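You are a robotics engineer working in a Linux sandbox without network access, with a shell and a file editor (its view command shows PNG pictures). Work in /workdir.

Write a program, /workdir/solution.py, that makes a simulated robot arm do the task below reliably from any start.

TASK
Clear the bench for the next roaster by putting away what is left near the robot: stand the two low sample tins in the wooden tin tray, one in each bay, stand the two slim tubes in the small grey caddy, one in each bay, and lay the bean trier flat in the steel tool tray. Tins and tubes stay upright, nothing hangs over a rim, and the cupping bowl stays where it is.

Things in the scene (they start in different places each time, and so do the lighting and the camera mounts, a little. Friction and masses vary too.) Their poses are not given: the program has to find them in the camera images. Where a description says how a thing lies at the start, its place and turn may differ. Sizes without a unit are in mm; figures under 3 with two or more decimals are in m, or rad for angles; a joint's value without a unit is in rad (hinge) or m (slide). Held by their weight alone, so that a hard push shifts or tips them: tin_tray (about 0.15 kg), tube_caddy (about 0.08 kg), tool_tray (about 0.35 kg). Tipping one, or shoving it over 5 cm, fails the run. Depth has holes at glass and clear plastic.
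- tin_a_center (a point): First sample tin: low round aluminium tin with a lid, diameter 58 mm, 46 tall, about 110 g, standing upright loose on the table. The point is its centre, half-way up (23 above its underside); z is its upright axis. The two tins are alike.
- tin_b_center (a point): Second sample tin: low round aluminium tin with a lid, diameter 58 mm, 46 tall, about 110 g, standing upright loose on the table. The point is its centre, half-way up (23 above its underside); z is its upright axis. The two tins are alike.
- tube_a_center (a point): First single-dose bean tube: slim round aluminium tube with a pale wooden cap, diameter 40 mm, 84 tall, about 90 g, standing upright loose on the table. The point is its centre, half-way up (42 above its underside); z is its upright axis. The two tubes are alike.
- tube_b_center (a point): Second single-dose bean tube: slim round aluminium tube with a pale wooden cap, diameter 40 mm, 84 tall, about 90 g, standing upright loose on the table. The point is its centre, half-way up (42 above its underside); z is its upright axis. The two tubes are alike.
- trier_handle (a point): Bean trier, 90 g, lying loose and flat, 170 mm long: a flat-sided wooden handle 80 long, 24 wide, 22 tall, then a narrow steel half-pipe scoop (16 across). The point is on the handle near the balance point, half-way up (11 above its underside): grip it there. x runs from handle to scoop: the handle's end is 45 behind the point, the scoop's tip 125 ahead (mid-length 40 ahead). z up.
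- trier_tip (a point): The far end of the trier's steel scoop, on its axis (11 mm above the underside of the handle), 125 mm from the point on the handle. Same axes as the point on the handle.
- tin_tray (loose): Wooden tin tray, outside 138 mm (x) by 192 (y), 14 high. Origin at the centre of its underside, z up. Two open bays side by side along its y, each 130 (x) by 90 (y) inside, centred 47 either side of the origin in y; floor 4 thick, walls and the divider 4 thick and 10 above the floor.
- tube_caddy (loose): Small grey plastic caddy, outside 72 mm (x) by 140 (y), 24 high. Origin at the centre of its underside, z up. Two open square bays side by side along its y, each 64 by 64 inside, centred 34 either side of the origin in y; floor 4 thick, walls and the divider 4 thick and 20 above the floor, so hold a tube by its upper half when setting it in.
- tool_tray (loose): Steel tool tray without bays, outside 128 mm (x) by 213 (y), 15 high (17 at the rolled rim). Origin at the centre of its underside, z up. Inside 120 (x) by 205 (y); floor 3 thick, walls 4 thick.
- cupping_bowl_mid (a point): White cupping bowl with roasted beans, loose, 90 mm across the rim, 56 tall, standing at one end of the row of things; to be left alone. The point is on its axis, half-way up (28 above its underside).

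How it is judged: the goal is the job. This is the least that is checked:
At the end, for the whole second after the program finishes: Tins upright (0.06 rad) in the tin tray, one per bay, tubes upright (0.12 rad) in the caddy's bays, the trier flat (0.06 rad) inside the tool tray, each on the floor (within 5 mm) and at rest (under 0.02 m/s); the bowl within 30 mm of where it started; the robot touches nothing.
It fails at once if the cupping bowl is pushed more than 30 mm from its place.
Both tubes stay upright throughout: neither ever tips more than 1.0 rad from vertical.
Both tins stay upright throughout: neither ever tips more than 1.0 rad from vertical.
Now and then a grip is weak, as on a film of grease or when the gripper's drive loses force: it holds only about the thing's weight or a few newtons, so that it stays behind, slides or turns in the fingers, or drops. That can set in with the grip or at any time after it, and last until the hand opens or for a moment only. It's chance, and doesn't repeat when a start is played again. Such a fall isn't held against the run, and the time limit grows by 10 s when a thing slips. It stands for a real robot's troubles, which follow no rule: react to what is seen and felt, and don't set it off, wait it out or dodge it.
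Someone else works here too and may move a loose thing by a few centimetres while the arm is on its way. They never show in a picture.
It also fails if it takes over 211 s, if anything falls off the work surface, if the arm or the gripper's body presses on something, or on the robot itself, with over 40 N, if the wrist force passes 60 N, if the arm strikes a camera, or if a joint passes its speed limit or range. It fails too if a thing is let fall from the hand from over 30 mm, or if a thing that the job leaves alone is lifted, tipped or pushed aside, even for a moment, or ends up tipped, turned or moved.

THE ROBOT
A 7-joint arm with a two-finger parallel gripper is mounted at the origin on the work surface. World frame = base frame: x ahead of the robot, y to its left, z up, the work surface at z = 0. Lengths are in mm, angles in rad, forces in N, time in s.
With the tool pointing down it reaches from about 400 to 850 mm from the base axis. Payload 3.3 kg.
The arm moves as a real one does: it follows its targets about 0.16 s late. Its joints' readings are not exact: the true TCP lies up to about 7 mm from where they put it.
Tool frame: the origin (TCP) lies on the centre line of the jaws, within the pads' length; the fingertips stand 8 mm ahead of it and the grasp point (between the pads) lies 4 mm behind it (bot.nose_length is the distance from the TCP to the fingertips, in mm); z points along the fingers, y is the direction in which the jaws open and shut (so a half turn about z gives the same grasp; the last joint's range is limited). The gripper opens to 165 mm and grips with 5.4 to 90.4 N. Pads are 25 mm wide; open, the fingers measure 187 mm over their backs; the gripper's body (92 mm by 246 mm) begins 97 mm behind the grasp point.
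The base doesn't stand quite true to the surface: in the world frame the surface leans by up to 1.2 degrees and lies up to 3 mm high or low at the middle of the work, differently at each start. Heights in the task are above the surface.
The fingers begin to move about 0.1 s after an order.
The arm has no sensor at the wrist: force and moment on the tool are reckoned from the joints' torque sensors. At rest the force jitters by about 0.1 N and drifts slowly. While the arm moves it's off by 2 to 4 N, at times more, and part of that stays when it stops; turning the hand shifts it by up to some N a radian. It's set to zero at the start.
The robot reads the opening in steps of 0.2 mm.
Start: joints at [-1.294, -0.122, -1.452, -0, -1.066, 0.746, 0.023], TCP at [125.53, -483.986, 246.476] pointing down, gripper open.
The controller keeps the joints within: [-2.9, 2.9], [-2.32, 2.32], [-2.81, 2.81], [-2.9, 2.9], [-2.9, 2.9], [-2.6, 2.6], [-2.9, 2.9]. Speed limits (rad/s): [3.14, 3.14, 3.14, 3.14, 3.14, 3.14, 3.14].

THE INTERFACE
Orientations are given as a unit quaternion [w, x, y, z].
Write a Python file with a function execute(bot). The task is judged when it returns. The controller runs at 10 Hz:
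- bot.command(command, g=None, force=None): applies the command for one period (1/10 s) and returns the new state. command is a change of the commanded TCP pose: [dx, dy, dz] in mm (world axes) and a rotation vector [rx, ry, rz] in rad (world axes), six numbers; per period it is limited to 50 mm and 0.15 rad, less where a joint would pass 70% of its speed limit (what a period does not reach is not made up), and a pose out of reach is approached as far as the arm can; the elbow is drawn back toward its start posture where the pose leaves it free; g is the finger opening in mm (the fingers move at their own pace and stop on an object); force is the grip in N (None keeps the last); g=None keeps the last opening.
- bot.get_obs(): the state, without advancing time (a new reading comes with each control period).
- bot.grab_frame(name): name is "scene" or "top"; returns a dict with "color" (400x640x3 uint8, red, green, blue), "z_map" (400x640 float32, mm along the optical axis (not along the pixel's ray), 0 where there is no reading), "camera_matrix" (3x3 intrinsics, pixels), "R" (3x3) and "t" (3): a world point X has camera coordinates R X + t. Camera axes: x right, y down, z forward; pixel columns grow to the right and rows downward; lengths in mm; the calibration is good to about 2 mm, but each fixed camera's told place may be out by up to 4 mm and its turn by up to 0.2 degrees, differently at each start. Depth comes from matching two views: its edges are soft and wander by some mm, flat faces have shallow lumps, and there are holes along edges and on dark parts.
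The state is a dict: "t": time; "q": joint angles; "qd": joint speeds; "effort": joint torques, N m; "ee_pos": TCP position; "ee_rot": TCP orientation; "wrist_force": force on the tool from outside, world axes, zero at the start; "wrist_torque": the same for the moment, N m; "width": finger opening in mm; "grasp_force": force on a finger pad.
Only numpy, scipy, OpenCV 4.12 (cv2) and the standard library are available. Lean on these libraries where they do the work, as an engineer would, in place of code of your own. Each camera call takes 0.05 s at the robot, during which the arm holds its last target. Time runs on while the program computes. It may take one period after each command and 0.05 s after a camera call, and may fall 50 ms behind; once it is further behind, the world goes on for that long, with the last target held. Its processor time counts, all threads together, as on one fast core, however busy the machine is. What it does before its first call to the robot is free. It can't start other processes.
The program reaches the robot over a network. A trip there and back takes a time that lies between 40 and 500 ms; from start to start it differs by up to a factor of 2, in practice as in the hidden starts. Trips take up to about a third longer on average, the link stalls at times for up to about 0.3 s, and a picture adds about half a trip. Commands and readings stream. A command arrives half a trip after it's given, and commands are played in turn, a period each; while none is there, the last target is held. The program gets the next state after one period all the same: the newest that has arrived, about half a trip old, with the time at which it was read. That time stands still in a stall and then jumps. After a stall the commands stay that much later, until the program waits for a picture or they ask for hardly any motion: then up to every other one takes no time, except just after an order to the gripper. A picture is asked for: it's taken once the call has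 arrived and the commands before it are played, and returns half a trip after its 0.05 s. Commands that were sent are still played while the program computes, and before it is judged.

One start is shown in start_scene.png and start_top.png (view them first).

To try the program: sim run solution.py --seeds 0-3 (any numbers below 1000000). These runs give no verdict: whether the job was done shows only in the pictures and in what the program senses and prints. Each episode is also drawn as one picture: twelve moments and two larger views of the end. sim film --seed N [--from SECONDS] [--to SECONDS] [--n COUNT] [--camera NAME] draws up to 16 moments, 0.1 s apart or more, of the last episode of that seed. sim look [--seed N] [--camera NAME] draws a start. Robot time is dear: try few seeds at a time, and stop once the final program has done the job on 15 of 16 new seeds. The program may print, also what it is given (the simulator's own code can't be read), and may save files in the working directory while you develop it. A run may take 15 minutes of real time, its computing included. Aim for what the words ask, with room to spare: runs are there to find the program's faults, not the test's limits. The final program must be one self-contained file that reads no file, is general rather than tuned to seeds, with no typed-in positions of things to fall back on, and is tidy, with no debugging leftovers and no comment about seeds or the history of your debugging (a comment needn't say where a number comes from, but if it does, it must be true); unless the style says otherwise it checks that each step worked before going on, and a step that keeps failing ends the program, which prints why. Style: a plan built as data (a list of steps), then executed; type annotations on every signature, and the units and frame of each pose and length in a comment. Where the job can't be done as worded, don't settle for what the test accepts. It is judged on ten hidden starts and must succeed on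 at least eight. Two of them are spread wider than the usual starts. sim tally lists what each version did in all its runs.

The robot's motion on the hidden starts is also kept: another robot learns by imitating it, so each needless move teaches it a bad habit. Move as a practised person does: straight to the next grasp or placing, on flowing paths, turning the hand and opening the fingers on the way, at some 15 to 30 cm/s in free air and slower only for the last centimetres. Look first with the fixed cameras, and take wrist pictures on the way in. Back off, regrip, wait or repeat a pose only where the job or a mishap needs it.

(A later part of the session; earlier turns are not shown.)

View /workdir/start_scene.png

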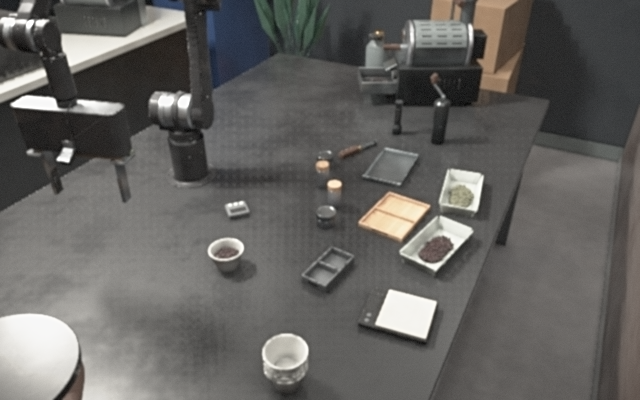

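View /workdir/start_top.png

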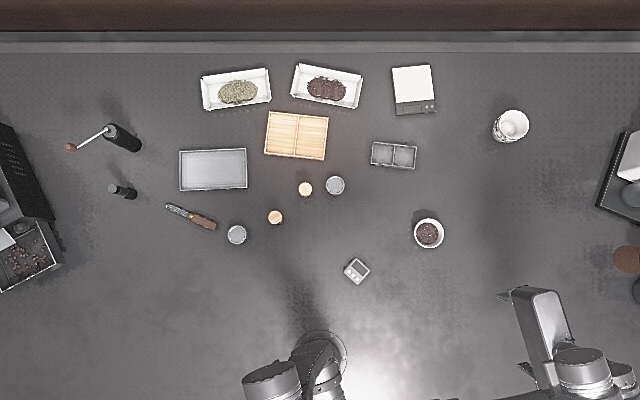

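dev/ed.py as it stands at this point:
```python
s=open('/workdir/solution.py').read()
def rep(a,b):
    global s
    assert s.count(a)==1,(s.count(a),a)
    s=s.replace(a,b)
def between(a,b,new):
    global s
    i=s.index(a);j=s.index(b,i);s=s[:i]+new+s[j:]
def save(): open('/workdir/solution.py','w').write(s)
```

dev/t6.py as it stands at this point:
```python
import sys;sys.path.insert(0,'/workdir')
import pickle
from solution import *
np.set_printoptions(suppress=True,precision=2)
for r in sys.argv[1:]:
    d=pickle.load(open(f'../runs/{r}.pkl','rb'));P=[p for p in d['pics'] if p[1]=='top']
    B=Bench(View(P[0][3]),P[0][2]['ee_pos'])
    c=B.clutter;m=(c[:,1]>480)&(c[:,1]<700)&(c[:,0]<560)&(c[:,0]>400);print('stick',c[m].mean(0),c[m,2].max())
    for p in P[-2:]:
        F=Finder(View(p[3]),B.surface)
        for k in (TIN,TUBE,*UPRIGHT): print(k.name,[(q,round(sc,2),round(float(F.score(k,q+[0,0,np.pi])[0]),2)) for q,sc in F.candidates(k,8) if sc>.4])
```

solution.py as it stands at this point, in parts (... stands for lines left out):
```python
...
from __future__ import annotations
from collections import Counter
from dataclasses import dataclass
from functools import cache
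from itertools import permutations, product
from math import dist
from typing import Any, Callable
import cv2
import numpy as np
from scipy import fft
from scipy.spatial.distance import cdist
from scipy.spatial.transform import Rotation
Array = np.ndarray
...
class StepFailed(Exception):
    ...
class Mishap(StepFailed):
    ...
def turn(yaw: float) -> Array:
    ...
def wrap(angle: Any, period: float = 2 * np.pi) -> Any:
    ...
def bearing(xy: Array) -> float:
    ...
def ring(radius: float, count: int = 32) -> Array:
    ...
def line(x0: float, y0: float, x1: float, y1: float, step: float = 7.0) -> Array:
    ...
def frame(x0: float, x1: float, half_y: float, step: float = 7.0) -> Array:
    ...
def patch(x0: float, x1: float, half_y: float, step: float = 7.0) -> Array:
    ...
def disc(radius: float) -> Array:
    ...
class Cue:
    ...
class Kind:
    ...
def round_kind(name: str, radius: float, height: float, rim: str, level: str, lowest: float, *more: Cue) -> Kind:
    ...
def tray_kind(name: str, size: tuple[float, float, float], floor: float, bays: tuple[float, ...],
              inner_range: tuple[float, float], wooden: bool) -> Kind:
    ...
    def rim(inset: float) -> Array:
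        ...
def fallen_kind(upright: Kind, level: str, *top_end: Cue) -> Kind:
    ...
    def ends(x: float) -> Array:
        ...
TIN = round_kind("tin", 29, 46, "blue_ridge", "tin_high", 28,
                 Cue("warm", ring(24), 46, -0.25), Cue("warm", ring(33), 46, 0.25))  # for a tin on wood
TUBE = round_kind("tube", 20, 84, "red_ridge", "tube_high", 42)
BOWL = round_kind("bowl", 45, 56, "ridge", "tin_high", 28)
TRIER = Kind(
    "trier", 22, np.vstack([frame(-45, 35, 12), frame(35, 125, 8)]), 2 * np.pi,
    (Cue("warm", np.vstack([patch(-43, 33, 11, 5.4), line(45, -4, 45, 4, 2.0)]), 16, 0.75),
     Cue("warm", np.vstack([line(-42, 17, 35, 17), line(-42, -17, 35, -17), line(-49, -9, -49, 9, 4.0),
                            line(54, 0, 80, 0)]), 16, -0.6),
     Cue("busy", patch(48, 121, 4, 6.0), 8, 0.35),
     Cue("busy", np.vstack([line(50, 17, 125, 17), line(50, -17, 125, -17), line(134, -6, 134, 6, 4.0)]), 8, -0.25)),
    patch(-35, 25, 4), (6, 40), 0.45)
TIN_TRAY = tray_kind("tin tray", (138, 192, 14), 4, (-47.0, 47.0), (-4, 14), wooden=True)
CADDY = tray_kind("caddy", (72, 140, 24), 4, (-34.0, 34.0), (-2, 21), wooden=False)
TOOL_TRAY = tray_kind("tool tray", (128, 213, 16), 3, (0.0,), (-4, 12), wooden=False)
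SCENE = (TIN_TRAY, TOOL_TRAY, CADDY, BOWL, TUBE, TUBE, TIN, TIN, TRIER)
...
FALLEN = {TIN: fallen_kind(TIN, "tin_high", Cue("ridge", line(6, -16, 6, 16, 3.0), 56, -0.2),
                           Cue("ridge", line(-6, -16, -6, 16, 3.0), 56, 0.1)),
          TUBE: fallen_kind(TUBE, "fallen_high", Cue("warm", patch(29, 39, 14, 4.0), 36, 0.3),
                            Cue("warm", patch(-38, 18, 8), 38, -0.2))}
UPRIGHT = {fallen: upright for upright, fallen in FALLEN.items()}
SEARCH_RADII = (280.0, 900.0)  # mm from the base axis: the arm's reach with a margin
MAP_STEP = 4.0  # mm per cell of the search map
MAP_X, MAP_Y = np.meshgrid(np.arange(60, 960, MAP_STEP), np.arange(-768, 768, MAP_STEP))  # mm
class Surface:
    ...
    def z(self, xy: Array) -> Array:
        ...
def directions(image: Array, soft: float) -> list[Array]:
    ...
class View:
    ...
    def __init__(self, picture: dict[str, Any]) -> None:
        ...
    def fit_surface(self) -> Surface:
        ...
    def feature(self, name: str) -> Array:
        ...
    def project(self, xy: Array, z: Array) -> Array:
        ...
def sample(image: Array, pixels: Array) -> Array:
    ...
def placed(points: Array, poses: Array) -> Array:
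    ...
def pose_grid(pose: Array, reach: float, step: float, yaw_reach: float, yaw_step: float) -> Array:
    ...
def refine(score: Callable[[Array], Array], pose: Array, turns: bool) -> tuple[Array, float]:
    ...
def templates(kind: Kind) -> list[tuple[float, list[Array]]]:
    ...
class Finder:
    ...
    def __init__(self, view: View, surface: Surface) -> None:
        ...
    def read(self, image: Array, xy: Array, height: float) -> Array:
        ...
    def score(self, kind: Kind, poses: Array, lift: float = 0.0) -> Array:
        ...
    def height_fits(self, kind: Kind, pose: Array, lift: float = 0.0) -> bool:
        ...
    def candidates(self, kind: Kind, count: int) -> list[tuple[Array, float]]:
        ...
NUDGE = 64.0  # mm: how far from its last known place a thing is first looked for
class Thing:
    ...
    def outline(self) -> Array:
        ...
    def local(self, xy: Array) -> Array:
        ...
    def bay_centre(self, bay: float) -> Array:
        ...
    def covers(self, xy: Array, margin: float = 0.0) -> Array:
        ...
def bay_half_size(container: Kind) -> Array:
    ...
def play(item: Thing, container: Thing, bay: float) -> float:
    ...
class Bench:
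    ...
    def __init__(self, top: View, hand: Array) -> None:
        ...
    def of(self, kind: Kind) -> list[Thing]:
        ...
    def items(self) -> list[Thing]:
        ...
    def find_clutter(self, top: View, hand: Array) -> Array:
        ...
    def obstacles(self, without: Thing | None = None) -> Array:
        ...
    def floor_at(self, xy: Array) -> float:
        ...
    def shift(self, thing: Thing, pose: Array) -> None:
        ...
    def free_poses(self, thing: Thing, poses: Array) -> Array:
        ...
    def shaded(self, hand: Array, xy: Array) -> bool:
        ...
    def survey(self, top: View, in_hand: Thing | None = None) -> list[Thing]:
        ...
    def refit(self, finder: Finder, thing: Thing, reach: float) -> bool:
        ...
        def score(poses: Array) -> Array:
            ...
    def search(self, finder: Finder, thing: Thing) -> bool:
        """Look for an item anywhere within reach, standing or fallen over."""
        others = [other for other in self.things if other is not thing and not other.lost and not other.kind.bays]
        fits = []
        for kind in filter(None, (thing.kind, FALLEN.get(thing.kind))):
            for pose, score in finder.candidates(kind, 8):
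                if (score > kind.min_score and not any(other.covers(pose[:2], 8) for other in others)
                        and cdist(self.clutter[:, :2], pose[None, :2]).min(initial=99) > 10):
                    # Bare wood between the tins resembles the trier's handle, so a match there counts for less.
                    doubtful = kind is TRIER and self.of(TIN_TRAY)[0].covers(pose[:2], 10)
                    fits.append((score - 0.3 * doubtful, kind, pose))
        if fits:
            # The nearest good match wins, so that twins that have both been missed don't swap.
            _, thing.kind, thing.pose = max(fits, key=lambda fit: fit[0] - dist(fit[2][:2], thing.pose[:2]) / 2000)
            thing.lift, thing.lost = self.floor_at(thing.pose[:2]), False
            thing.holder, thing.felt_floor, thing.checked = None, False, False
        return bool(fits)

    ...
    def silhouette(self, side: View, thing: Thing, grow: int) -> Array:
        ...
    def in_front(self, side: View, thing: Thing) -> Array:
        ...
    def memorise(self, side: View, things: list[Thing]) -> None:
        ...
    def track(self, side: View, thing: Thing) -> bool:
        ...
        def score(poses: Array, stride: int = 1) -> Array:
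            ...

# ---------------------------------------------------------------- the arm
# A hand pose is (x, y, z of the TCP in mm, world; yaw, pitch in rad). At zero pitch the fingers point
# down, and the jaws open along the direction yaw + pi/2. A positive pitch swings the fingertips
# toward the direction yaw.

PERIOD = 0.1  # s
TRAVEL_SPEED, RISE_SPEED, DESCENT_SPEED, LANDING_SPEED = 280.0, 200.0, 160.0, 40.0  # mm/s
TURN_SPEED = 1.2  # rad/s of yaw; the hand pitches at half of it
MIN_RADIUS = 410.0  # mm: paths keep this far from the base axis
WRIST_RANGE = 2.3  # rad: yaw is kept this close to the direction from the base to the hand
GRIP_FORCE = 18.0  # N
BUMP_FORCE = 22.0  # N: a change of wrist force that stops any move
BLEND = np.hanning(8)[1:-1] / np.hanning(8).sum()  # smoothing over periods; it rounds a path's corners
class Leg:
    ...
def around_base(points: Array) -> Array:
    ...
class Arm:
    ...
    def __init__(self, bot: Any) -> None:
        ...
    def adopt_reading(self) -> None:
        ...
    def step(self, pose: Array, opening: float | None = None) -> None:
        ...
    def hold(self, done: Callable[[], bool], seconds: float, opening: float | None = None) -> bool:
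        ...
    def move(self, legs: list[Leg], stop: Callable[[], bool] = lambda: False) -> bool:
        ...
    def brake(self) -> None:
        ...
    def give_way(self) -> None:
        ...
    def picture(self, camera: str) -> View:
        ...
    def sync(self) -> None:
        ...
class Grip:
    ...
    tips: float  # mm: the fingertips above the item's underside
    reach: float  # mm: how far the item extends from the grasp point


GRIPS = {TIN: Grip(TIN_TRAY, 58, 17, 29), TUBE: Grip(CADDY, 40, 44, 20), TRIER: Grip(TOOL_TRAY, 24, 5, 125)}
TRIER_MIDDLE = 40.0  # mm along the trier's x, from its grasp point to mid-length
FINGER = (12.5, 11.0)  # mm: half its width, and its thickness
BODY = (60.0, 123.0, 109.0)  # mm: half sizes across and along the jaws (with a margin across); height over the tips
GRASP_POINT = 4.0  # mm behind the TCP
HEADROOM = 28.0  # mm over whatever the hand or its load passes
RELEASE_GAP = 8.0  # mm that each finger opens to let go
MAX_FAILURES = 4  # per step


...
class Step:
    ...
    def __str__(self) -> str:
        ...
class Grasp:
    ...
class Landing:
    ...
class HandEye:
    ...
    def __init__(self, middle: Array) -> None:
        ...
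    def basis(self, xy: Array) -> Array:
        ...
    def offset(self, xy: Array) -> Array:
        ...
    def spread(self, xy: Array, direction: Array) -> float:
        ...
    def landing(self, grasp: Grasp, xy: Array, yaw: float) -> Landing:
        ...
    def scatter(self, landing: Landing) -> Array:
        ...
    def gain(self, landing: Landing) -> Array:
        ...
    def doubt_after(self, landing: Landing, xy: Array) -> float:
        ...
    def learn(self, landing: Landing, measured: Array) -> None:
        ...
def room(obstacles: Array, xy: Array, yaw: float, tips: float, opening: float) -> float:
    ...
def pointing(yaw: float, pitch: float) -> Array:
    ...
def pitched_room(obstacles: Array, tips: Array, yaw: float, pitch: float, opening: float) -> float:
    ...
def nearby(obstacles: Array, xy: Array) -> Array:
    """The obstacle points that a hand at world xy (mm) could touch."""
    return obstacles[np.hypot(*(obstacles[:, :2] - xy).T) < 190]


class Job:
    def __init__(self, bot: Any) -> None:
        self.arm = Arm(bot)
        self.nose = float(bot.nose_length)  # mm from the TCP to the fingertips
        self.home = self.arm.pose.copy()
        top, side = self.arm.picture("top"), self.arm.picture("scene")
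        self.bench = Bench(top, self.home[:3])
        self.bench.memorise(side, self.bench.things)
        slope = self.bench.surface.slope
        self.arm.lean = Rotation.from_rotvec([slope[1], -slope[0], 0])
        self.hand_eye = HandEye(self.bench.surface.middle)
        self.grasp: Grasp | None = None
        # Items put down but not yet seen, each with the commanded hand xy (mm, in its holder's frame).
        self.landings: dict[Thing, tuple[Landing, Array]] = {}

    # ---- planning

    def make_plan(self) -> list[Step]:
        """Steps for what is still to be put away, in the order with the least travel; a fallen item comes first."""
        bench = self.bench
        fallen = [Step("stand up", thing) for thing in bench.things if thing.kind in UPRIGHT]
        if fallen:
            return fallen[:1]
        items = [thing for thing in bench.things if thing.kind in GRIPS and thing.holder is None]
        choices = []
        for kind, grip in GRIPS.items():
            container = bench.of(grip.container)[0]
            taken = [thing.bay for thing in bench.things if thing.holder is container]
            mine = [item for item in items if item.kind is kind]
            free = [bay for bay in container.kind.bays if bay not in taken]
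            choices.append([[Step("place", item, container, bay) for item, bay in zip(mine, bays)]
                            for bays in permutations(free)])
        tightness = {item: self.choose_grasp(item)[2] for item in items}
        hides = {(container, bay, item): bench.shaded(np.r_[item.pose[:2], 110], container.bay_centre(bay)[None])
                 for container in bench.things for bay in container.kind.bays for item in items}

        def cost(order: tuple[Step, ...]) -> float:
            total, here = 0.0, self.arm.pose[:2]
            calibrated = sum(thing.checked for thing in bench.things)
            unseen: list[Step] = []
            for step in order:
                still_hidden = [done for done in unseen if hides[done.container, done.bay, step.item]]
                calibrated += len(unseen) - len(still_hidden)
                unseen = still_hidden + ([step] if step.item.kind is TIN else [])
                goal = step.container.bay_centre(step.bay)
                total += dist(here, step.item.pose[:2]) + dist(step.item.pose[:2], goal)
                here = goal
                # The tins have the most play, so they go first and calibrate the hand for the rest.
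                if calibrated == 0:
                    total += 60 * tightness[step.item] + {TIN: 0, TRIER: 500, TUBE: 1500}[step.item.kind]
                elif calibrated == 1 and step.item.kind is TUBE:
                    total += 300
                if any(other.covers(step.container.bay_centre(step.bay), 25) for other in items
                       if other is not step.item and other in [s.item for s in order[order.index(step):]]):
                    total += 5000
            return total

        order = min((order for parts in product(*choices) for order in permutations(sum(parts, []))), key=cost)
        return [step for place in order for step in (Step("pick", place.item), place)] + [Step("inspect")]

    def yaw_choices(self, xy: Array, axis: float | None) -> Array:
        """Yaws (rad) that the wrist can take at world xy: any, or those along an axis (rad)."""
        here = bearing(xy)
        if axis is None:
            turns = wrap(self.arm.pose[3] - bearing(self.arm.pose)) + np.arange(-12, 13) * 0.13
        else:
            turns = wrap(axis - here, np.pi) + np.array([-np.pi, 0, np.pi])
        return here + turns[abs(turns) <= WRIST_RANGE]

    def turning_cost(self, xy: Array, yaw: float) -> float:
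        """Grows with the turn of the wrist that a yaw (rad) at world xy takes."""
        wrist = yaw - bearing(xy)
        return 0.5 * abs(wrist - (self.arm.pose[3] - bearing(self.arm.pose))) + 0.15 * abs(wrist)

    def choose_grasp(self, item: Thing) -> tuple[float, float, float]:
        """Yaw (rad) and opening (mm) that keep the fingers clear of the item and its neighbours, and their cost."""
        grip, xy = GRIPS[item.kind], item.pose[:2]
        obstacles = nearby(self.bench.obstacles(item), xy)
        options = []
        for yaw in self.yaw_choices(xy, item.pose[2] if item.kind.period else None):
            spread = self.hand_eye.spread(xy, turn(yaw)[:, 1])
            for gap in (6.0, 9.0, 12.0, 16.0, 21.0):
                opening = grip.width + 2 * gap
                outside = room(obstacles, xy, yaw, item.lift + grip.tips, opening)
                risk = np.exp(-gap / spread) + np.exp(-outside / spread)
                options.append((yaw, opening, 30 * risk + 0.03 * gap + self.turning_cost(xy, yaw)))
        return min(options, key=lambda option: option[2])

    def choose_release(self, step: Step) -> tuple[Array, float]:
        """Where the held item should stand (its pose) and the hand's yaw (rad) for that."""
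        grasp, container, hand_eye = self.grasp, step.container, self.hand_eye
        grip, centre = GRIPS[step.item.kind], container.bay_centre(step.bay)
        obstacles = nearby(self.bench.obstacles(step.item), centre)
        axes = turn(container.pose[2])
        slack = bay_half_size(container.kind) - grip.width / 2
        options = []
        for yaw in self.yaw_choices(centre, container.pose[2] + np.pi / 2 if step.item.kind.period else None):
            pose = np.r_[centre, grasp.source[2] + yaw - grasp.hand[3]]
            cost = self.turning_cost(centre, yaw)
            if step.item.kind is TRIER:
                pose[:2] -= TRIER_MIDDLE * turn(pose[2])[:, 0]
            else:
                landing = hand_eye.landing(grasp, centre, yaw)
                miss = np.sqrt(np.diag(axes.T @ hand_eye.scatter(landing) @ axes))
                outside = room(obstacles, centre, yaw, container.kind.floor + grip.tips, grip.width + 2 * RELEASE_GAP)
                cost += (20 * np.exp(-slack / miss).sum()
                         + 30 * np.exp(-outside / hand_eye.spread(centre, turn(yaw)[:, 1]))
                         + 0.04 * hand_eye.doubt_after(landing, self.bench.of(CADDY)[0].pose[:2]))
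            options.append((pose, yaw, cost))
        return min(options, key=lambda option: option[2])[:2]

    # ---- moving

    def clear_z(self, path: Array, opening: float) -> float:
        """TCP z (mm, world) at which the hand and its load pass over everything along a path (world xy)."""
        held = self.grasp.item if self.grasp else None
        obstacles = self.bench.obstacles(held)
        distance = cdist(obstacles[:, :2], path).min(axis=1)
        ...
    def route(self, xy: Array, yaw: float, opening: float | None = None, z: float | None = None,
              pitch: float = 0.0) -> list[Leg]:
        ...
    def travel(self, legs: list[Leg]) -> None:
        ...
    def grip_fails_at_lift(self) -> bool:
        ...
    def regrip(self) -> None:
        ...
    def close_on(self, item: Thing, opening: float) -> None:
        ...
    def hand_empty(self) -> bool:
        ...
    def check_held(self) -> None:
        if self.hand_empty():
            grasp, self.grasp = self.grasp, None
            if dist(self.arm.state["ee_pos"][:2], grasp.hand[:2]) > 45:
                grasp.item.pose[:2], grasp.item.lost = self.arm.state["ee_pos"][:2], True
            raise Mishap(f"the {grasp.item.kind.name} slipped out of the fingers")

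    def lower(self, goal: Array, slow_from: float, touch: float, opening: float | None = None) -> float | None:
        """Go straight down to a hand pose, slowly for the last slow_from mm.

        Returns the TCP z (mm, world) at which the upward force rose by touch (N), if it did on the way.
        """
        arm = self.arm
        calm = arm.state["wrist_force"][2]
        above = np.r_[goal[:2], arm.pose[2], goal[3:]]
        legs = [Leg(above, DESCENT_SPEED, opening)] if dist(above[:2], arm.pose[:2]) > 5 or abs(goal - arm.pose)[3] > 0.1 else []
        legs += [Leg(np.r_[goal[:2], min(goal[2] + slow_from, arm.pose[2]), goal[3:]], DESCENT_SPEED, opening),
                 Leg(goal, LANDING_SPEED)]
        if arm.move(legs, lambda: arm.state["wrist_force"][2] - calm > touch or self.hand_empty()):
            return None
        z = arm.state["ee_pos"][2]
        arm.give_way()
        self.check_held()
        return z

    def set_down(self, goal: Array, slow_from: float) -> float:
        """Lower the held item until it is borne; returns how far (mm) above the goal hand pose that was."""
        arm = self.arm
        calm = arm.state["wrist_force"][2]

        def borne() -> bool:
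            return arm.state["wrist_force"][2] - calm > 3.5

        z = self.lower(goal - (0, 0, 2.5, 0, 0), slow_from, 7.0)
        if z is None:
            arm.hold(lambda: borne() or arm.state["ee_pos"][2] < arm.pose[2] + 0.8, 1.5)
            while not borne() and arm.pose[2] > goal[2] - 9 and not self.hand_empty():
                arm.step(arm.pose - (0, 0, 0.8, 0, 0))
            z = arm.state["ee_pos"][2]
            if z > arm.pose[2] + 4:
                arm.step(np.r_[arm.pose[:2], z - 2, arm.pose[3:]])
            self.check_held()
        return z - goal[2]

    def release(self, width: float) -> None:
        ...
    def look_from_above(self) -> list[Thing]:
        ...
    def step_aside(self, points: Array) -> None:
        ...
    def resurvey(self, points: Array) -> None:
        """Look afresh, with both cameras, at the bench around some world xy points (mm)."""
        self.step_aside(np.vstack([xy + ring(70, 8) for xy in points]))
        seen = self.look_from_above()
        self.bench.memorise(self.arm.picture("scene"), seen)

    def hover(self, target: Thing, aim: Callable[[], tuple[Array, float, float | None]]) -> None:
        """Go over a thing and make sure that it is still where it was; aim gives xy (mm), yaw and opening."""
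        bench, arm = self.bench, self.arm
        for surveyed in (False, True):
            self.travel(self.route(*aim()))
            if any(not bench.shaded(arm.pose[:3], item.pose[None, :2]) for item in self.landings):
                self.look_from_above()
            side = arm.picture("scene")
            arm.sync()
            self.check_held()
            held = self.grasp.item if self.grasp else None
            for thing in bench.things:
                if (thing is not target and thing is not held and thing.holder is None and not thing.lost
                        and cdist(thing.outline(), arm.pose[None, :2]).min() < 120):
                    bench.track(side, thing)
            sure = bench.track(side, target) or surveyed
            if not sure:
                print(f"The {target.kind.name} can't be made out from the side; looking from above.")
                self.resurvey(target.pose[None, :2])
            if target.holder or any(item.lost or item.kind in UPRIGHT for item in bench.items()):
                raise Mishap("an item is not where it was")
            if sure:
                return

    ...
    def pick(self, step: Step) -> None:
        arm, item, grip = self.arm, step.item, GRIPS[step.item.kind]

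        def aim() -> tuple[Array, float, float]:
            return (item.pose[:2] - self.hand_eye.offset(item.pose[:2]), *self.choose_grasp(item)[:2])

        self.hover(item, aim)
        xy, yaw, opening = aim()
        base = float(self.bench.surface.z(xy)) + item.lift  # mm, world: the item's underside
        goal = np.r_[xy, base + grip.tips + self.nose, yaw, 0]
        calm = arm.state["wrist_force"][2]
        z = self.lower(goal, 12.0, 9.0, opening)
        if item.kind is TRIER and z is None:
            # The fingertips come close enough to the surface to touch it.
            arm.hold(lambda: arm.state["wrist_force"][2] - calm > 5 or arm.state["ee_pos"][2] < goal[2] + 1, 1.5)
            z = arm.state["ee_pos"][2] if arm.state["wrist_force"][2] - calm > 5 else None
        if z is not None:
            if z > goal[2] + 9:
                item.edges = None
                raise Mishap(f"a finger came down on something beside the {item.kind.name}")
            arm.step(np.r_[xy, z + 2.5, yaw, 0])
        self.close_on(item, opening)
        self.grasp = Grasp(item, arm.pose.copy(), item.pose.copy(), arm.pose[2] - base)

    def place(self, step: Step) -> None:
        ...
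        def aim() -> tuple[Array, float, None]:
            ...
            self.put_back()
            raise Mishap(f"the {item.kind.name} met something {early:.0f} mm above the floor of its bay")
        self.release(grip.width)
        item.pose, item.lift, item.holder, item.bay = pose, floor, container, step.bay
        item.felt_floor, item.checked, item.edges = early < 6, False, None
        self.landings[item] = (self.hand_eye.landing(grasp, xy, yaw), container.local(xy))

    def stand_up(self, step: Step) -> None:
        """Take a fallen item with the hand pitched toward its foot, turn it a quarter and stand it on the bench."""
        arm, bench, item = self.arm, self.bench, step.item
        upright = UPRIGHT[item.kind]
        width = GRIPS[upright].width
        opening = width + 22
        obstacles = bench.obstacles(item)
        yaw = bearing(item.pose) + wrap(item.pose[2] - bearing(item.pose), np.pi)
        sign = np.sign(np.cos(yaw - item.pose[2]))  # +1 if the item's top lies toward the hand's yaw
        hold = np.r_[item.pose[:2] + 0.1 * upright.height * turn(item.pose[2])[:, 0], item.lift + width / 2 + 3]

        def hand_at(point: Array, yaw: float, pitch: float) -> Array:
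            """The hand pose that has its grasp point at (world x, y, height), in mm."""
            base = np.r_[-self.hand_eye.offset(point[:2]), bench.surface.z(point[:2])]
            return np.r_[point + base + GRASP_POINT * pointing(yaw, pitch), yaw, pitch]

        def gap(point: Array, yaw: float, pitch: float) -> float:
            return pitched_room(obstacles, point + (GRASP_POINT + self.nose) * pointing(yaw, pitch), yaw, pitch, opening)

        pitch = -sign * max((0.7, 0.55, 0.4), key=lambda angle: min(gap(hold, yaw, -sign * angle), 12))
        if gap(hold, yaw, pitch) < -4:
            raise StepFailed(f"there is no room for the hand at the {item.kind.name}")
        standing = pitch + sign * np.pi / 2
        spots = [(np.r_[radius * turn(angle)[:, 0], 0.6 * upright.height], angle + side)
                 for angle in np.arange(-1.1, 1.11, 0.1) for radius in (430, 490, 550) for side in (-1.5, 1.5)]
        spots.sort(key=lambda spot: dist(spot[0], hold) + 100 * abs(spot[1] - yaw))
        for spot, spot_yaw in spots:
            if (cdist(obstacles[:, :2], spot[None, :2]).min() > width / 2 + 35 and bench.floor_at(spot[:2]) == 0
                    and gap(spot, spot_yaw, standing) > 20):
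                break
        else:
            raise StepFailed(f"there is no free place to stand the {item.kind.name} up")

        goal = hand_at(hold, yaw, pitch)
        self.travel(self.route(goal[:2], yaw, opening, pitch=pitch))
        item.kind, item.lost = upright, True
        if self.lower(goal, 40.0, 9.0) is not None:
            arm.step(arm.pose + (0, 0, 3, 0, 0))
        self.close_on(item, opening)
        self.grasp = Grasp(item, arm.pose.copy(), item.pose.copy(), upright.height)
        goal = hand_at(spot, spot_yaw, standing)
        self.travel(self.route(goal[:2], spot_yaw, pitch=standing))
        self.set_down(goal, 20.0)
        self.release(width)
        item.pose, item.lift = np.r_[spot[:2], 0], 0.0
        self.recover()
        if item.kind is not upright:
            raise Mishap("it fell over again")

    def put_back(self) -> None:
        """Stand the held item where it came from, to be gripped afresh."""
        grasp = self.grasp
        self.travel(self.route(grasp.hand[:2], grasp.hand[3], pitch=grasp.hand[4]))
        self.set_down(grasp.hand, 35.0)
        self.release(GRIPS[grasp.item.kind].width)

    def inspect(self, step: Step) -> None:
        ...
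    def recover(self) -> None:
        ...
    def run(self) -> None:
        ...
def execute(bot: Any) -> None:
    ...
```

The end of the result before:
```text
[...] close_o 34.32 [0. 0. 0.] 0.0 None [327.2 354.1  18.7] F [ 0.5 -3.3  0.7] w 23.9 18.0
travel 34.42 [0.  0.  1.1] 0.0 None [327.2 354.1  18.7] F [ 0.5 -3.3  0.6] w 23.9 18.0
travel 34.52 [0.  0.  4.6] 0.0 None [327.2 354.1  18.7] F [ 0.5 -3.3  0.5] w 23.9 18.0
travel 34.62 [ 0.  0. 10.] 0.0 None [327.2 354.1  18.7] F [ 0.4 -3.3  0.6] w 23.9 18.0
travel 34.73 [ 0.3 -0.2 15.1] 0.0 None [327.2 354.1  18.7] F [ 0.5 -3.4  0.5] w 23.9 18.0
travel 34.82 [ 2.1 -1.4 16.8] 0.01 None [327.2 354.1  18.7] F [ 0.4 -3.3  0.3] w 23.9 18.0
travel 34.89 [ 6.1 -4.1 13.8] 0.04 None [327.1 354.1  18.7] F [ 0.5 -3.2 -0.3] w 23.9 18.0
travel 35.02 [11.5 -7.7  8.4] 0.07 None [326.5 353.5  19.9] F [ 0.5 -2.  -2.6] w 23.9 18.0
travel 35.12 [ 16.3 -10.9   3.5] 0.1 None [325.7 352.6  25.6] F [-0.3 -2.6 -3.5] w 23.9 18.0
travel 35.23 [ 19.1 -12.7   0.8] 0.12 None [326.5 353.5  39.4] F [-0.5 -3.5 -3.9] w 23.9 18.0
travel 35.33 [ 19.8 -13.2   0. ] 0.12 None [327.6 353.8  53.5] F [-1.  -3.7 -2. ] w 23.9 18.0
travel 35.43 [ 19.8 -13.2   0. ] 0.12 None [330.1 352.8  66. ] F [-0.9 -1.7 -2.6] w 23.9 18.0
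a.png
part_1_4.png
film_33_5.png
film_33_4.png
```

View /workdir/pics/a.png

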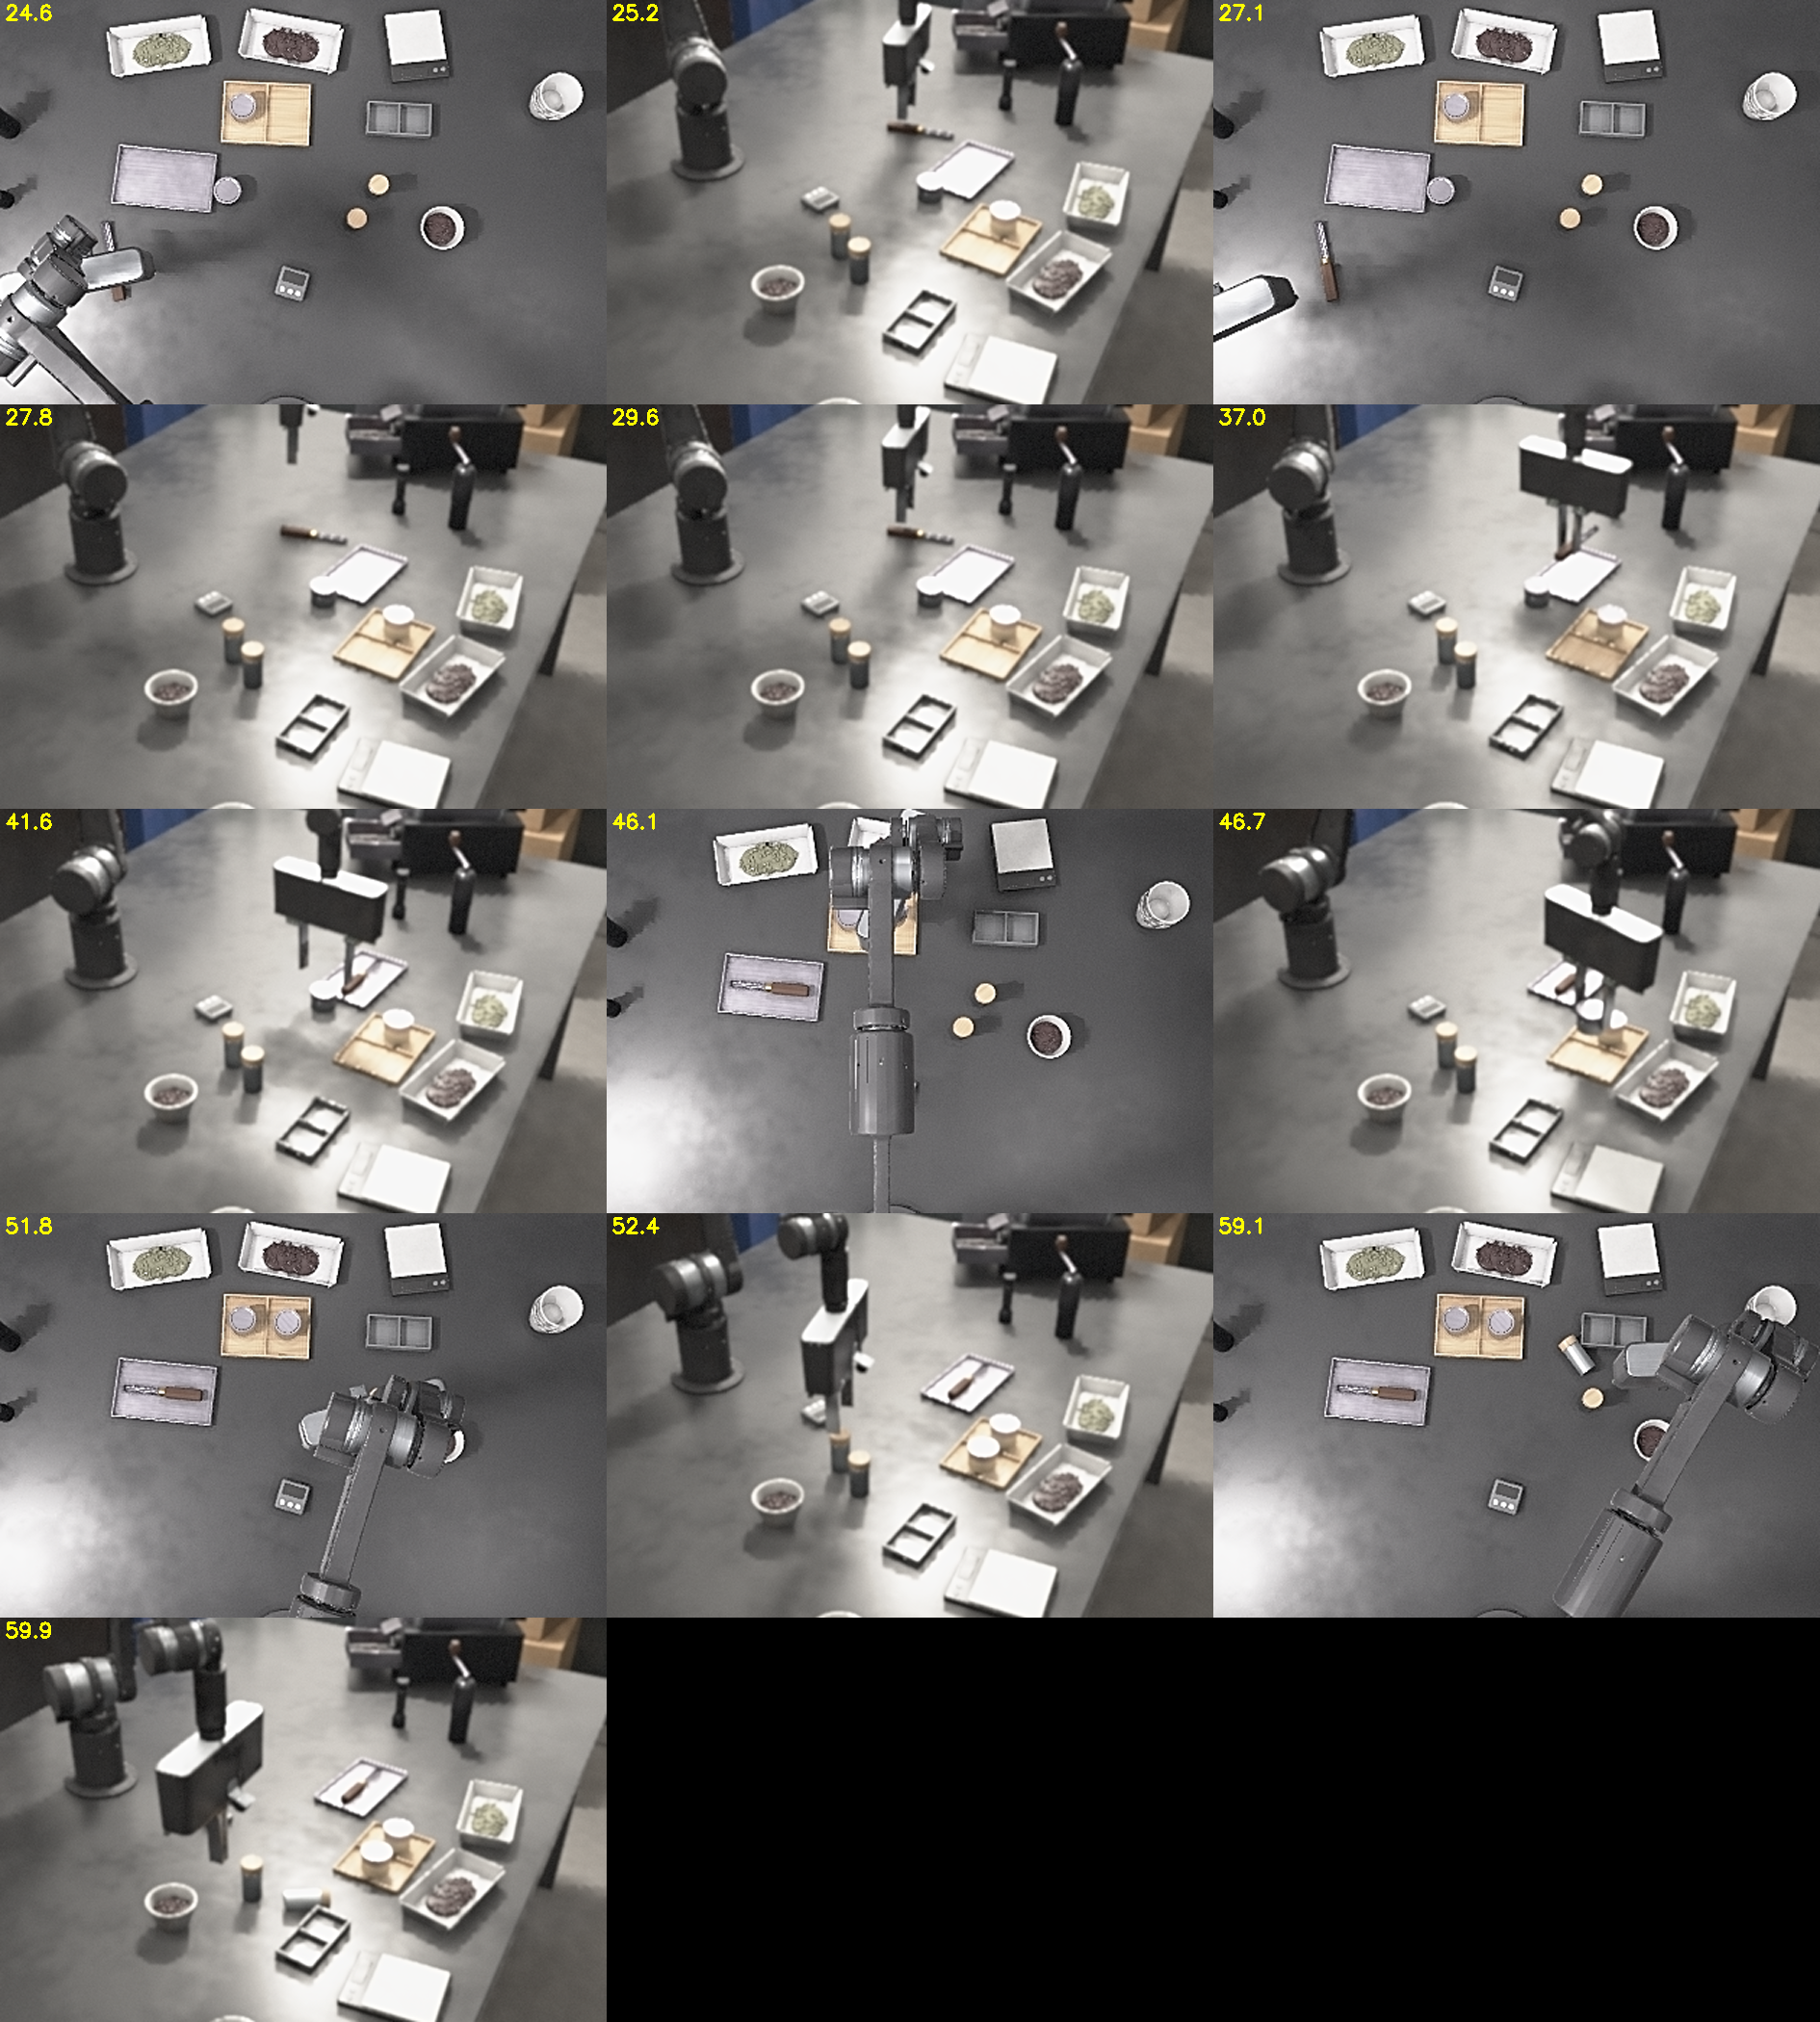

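```bash
cd /workdir; sim film --seed 4 --from 14.6 --to 21.2 --n 6 --camera scene
```

View /workdir/pics/part_1_4.png

```text
picture: /workdir/pics/part_2_4.png
```

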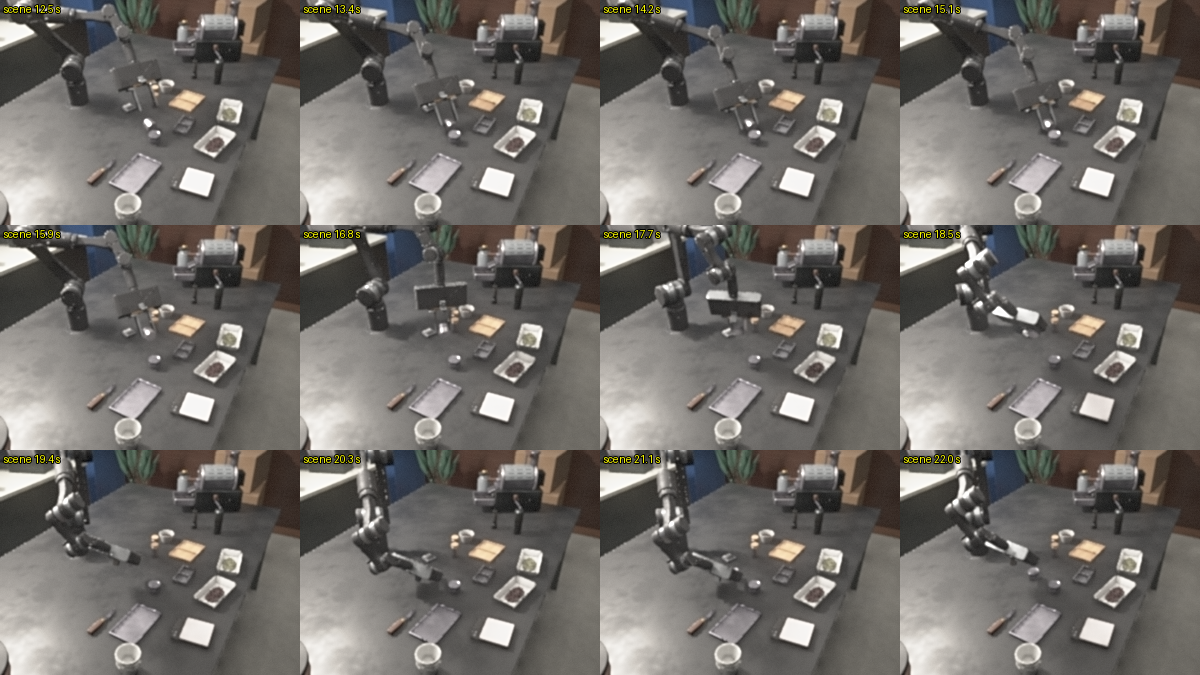

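```bash
cd /workdir/dev; python3 - <<'E'
import pickle,numpy as np
from scipy.spatial.transform import Rotation as R
np.set_printoptions(suppress=True,precision=2)
d=pickle.load(open('../runs/189812.pkl','rb'))
L=[l[3] for l in d['log'] if 20.0<l[3]['t']<20.95]
for o in L:
    F=o['wrist_force']-L[0]['wrist_force'];M=o['wrist_torque']-L[0]['wrist_torque'];Rm=R.from_quat(np.roll(o['ee_rot'],-1)).as_matrix()
    print(o['t'],F,M,'r_world',np.cross(F,M)/max(F@F,1)*1000,'z',Rm[:,2],o['q'])
# bracket extent from the top depth of the resting arm
import sys;sys.path.insert(0,'/workdir')
from solution import *
for p in d['pics']:
    if p[1]=='scene' and p[2]['t']>25:
        v=View(p[3]);o=p[2];Rm=R.from_quat(np.roll(o['ee_rot'],-1)).as_matrix();P=(v.cloud[v.valid]-o['ee_pos'])@Rm
        m=(abs(P[:,1])<40)&(P[:,2]<-40)&(P[:,2]>-170)&(abs(P[:,0])<130)&(abs(P[:,0])>58)
        if m.sum()>10: print(round(o['t'],1),m.sum(),np.percentile(P[m],[3,50,97],axis=0).T.round(0).tolist())
E
```

```text
20.05 [0. 0. 0.] [0. 0. 0.] r_world [0. 0. 0.] z [ 0.09  0.76 -0.65] [-0.86  0.23 -1.76  0.61 -1.05  0.73  0.77]
20.1667 [ 1.21  0.05 12.07] [ 1.94 -0.26 -0.1 ] r_world [ 21.36 160.    -2.74] z [ 0.09  0.76 -0.65] [-0.86  0.24 -1.76  0.61 -1.05  0.72  0.77]
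20.275 [ 0.61 -2.74 18.4 ] [ 2.78 -0.19 -0.17] r_world [ 11.19 147.92  21.68] z [ 0.09  0.76 -0.64] [-0.86  0.24 -1.76  0.61 -1.05  0.73  0.76]
20.375 [ 0.98 -5.1  23.48] [ 3.66 -0.02 -0.11] r_world [  1.72 148.64  32.22] z [ 0.09  0.77 -0.64] [-0.86  0.24 -1.76  0.62 -1.05  0.73  0.76]
20.4667 [ 0.34 -4.18 30.04] [ 4.63 -0.21 -0.07] r_world [  7.24 151.15  20.97] z [ 0.09  0.77 -0.63] [-0.86  0.25 -1.76  0.62 -1.05  0.73  0.76]
20.575 [-0.09 -4.41 28.69] [ 4.39 -0.23  0.02] r_world [  7.82 149.64  23.01] z [ 0.09  0.77 -0.63] [-0.86  0.25 -1.76  0.62 -1.05  0.73  0.76]
20.6417 [ 1.67  2.55 11.83] [ 2.46 -0.41 -0.24] r_world [ 28.28 197.29 -46.52] z [ 0.09  0.77 -0.64] [-0.86  0.24 -1.76  0.62 -1.05  0.73  0.76]
20.775 [-1.84  2.08  1.42] [0.45 0.16 0.21] r_world [  21.26  105.18 -126.56] z [ 0.09  0.76 -0.65] [-0.85  0.24 -1.76  0.61 -1.05  0.72  0.76]
20.875 [-1.42 -0.59  1.31] [0.29 0.09 0.14] r_world [-51.03 142.14   8.93] z [ 0.09  0.76 -0.65] [-0.86  0.24 -1.76  0.61 -1.05  0.72  0.77]
20.9417 [-0.92  1.76  1.65] [0.46 0.1  0.12] r_world [   7.51  132.08 -136.28] z [ 0.09  0.76 -0.65] [-0.86  0.24 -1.76  0.61 -1.05  0.72  0.77]
31.2 15 [[63.0, 71.0, 107.0], [6.0, 28.0, 39.0], [-79.0, -70.0, -40.0]]
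41.1 17 [[59.0, 79.0, 119.0], [-18.0, -2.0, 11.0], [-75.0, -60.0, -45.0]]
```

```bash
cd /workdir/dev; python3 - <<'E'
import pickle,numpy as np,cv2
np.set_printoptions(suppress=True,precision=2)
d=pickle.load(open('../runs/181250.pkl','rb'))
L=[l[3] for l in d['log'] if 19.9<l[3]['t']<20.7]
for o in L:
    F=o['wrist_force']-L[0]['wrist_force'];M=o['wrist_torque']-L[0]['wrist_torque'];print(F,M)
import sys;sys.path.insert(0,'/workdir')
from solution import *
d=pickle.load(open('../runs/189232.pkl','rb'));ims=[]
for p in d['pics']:
    if p[1]=='scene' and round(p[2]['t']) in (25,52,60):
        v=View(p[3]);o=p[2];Rm=Rotation.from_quat(np.roll(o['ee_rot'],-1)).as_matrix()
        X,Z=np.meshgrid(np.arange(-150,150,.5),np.arange(-250,50,.5));P=o['ee_pos']+X[...,None]*Rm[:,0]+Z[...,None]*Rm[:,2]
        im=sample(p[3]['color'],v.project(P[...,:2],P[...,2]))
        im[::100]=255;im[:,::100]=255;ims.append(im)
cv2.imwrite('../pics/a.png',np.hstack(ims)[...,::-1])
E
```

View /workdir/pics/a.png

```text
[0. 0. 0.] [0. 0. 0.]
[-0.29  0.23  0.16] [0.02 0.01 0.  ]
[-0.3   0.39  2.2 ] [-0.01  0.05  0.01]
[-1.82  0.5   4.55] [0.04 0.28 0.02]
[-2.8   1.22  8.52] [0.17 0.51 0.01]
[-3.44  1.94 11.16] [ 0.29  0.67 -0.02]
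[-3.87  2.41 13.19] [ 0.37  0.81 -0.02]
[ 0.67 -0.43 -0.35] [-0.06 -0.11  0.01]
```

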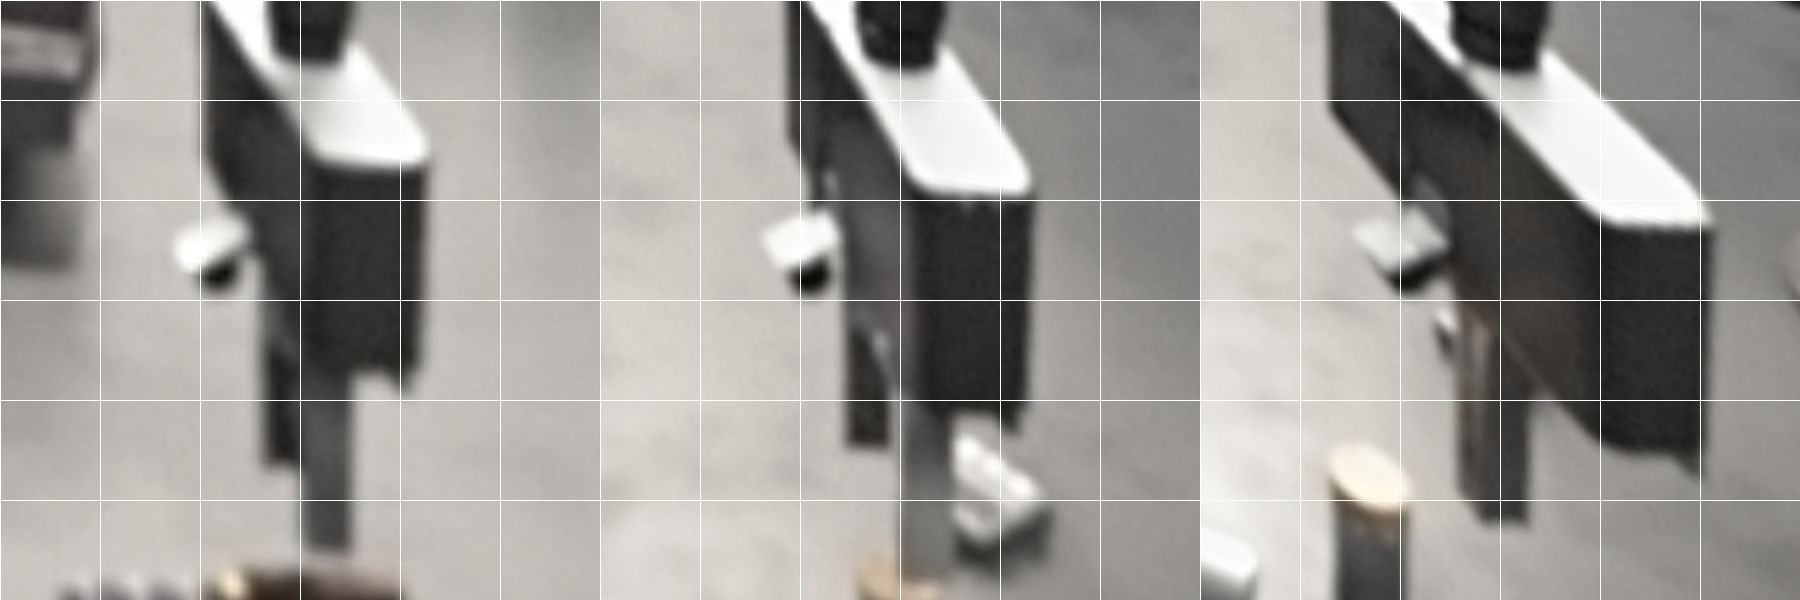

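```bash
cd /workdir/dev; python3 - <<'E'
from ed import *
rep("BODY = (60.0, 123.0, 109.0)  # mm: half sizes across and along the jaws (with a margin across); height over the tips",
    "BODY = (66.0, 123.0, 109.0)  # mm: its reach across and along the jaws, and how far behind the tips it begins")
between("    def stand_up(self","    def put_back(",'''    def stand_up(self, step: Step) -> None:
        """Take a fallen item with the hand pitched toward its foot, turn it a quarter and stand it on the bench."""
        arm, item = self.arm, step.item
        upright = UPRIGHT[item.kind]
        take, stand, opening = self.choose_righting(item)
        self.travel(self.route(take[:2], take[3], opening, pitch=take[4]))
        item.kind, item.lost = upright, True
        if self.lower(take, 30.0, 9.0, CREEP_SPEED) is not None:
            arm.step(arm.pose + (0, 0, 3, 0, 0))
        self.close_on(item, opening)
        self.grasp = Grasp(item, arm.pose.copy(), item.pose.copy(), upright.height)
        self.travel(self.route(stand[:2], stand[3], pitch=stand[4]))
        self.set_down(stand, 25.0, CREEP_SPEED)
        self.release(GRIPS[upright].width)
        item.pose, item.lift = np.r_[stand[:2], 0], 0.0
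        self.recover()
        if item.kind is not upright:
            raise Mishap("it fell over again")

''')
rep('''    # ---- moving
''','''    def choose_righting(self, item: Thing) -> tuple[Array, Array, float]:
        """Hand poses to take a fallen item and to stand it on a free spot, and the opening (mm) for it."""
        bench, upright = self.bench, UPRIGHT[item.kind]
        width, length = GRIPS[upright].width, upright.height
        obstacles = bench.obstacles(item)
        yaw = bearing(item.pose) + wrap(item.pose[2] - bearing(item.pose), np.pi)
        sign = np.sign(np.cos(yaw - item.pose[2]))  # +1 if the item's top lies toward the hand's yaw

        # Below, a point is where the grasp point goes: world x, y and height, in mm.
        def gap(point: Array, yaw: float, pitch: float, opening: float) -> float:
            tips = point + (GRASP_POINT + self.nose) * pointing(yaw, pitch)
            return pitched_room(obstacles, tips, yaw, pitch, opening)

        def hand_at(point: Array, yaw: float, pitch: float) -> Array:
            base = np.r_[-self.hand_eye.offset(point[:2]), bench.surface.z(point[:2])]
            return np.r_[point + base + GRASP_POINT * pointing(yaw, pitch), yaw, pitch]

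        options = []
        for share, angle, spare in product((0.6, 0.45, 0.3), (0.7, 0.55, 0.4), (11.0, 7.0)):
            point = np.r_[item.pose[:2] + (share - 0.5) * length * turn(item.pose[2])[:, 0], item.lift + width / 2 + 3]
            body_height = share * length + (BODY[2] - 12) * np.sin(angle) - BODY[0] * np.cos(angle)
            if min(share * length, body_height + 8) > 24:
                least = min(gap(point, yaw, -sign * angle, width + 2 * spare), spare)
                options.append((least, point, -sign * angle, width + 2 * spare, share * length))
        least, point, pitch, opening, height = max(options, key=lambda option: option[0])
        if least < -3:
            raise StepFailed(f"there is no room for the hand at the {item.kind.name}")
        standing = pitch + sign * np.pi / 2
        spots = [(np.r_[radius * turn(angle)[:, 0], height], angle + side)
                 for angle in np.arange(-1.1, 1.11, 0.1) for radius in (430, 490, 550) for side in (-1.5, 1.5)]
        for spot, spot_yaw in sorted(spots, key=lambda spot: dist(spot[0], point) + 100 * abs(spot[1] - yaw)):
            if (cdist(obstacles[:, :2], spot[None, :2]).min() > width / 2 + 35 and bench.floor_at(spot[:2]) == 0
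                    and gap(spot, spot_yaw, standing, opening) > 20):
                return hand_at(point, yaw, pitch), hand_at(spot, spot_yaw, standing), opening
        raise StepFailed(f"there is no free place to stand the {item.kind.name} up")

    # ---- moving
''')
rep("DESCENT_SPEED, LANDING_SPEED = 280.0, 200.0, 160.0, 40.0  # mm/s","DESCENT_SPEED = 280.0, 200.0, 160.0  # mm/s\nLANDING_SPEED, CREEP_SPEED = 40.0, 18.0  # mm/s just before contact, where its height is known well or poorly")
rep("touch: float, opening: float | None = None) -> float | None:","touch: float, speed: float = LANDING_SPEED,\n              opening: float | None = None) -> float | None:")
rep("Leg(goal, LANDING_SPEED)","Leg(goal, speed)")
rep("slowly for the last slow_from mm.","at a low speed (mm/s) for the last slow_from mm.")
rep("self.lower(goal, 12.0, 9.0, opening)","self.lower(goal, 12.0, 9.0, opening=opening)")
rep("def set_down(self, goal: Array, slow_from: float)","def set_down(self, goal: Array, slow_from: float, speed: float = LANDING_SPEED)")
rep("slow_from, 7.0)","slow_from, 7.0, speed)")
rep("self.set_down(grasp.hand, 35.0)","self.set_down(grasp.hand, 35.0, CREEP_SPEED)")
rep('''self.bench.memorise(self.arm.picture("scene"), seen)''','''self.bench.memorise(self.arm.picture("scene"), [thing for thing in seen if thing.edges is None])''')
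rep('''                self.resurvey(target.pose[None, :2])''','''                target.edges = None
                self.resurvey(target.pose[None, :2])''')
rep('''            thing.lift, thing.lost = self.floor_at(thing.pose[:2]), False
''','''            thing.edges = None if thing.lost else thing.edges
            thing.lift, thing.lost = self.floor_at(thing.pose[:2]), False
''')
save()
E
cat > t7.py <<'E'
import sys;sys.path.insert(0,'/workdir')
import pickle
from solution import *
np.set_printoptions(suppress=True,precision=2)
for r,ti,kind in (('189232',-1,TUBE),('185755',-1,TUBE),('185038',-1,TIN)):
    d=pickle.load(open(f'../runs/{r}.pkl','rb'));P=[p for p in d['pics'] if p[1]=='top']
    J=Job.__new__(Job);J.bench=B=Bench(View(P[0][3]),P[0][2]['ee_pos']);J.nose=8;J.hand_eye=HandEye(B.surface.middle)
    B.survey(View(P[ti][3]));print([(t.kind.name,t.pose.round(1).tolist(),t.lost) for t in B.items()])
    for t in B.items():
        if t.kind in UPRIGHT:
            try: print(J.choose_righting(t))
            except StepFailed as e: print(e)
E
python3 t7.py
```

```text
[('fallen tube', [614.5, -174.0, 0.6], False), ('tube', [510.8, -196.9, 0.0], False), ('tin', [684.5, -10.6, 0.0], False), ('tin', [692.0, 84.9, 0.0], False), ('trier', [537.4, 220.9, 1.5], False)]
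(array([ 599.46, -185.43,   16.69,    0.65,   -0.55]), array([ 331.26, -274.57,   17.97,    0.8 ,    1.02]), 54.0)
[('fallen tube', [605.1, -168.7, 0.3], False), ('tube', [511.4, -194.9, 0.0], False), ('tin', [684.0, -11.1, 0.0], False), ('tin', [692.0, 85.5, 0.0], False), ('trier', [538.0, 218.9, 1.5], False)]
(array([ 587.08, -174.37,   16.85,    0.3 ,   -0.55]), array([ 302.19, -306.27,   17.35,    0.7 ,    1.02]), 62.0)
[('tube', [423.4, 159.5, 0.0], False), ('tube', [387.2, 234.0, 0.0], False), ('fallen tin', [502.6, -59.9, 2.5], False), ('tin', [567.6, -126.5, 0.0], False), ('trier', [461.4, -462.9, 1.5], False)]
(array([500.94, -58.74,  29.26,  -0.61,   0.7 ]), array([421.82, -82.39,  26.44,  -1.7 ,  -0.87]), 80.0)
```

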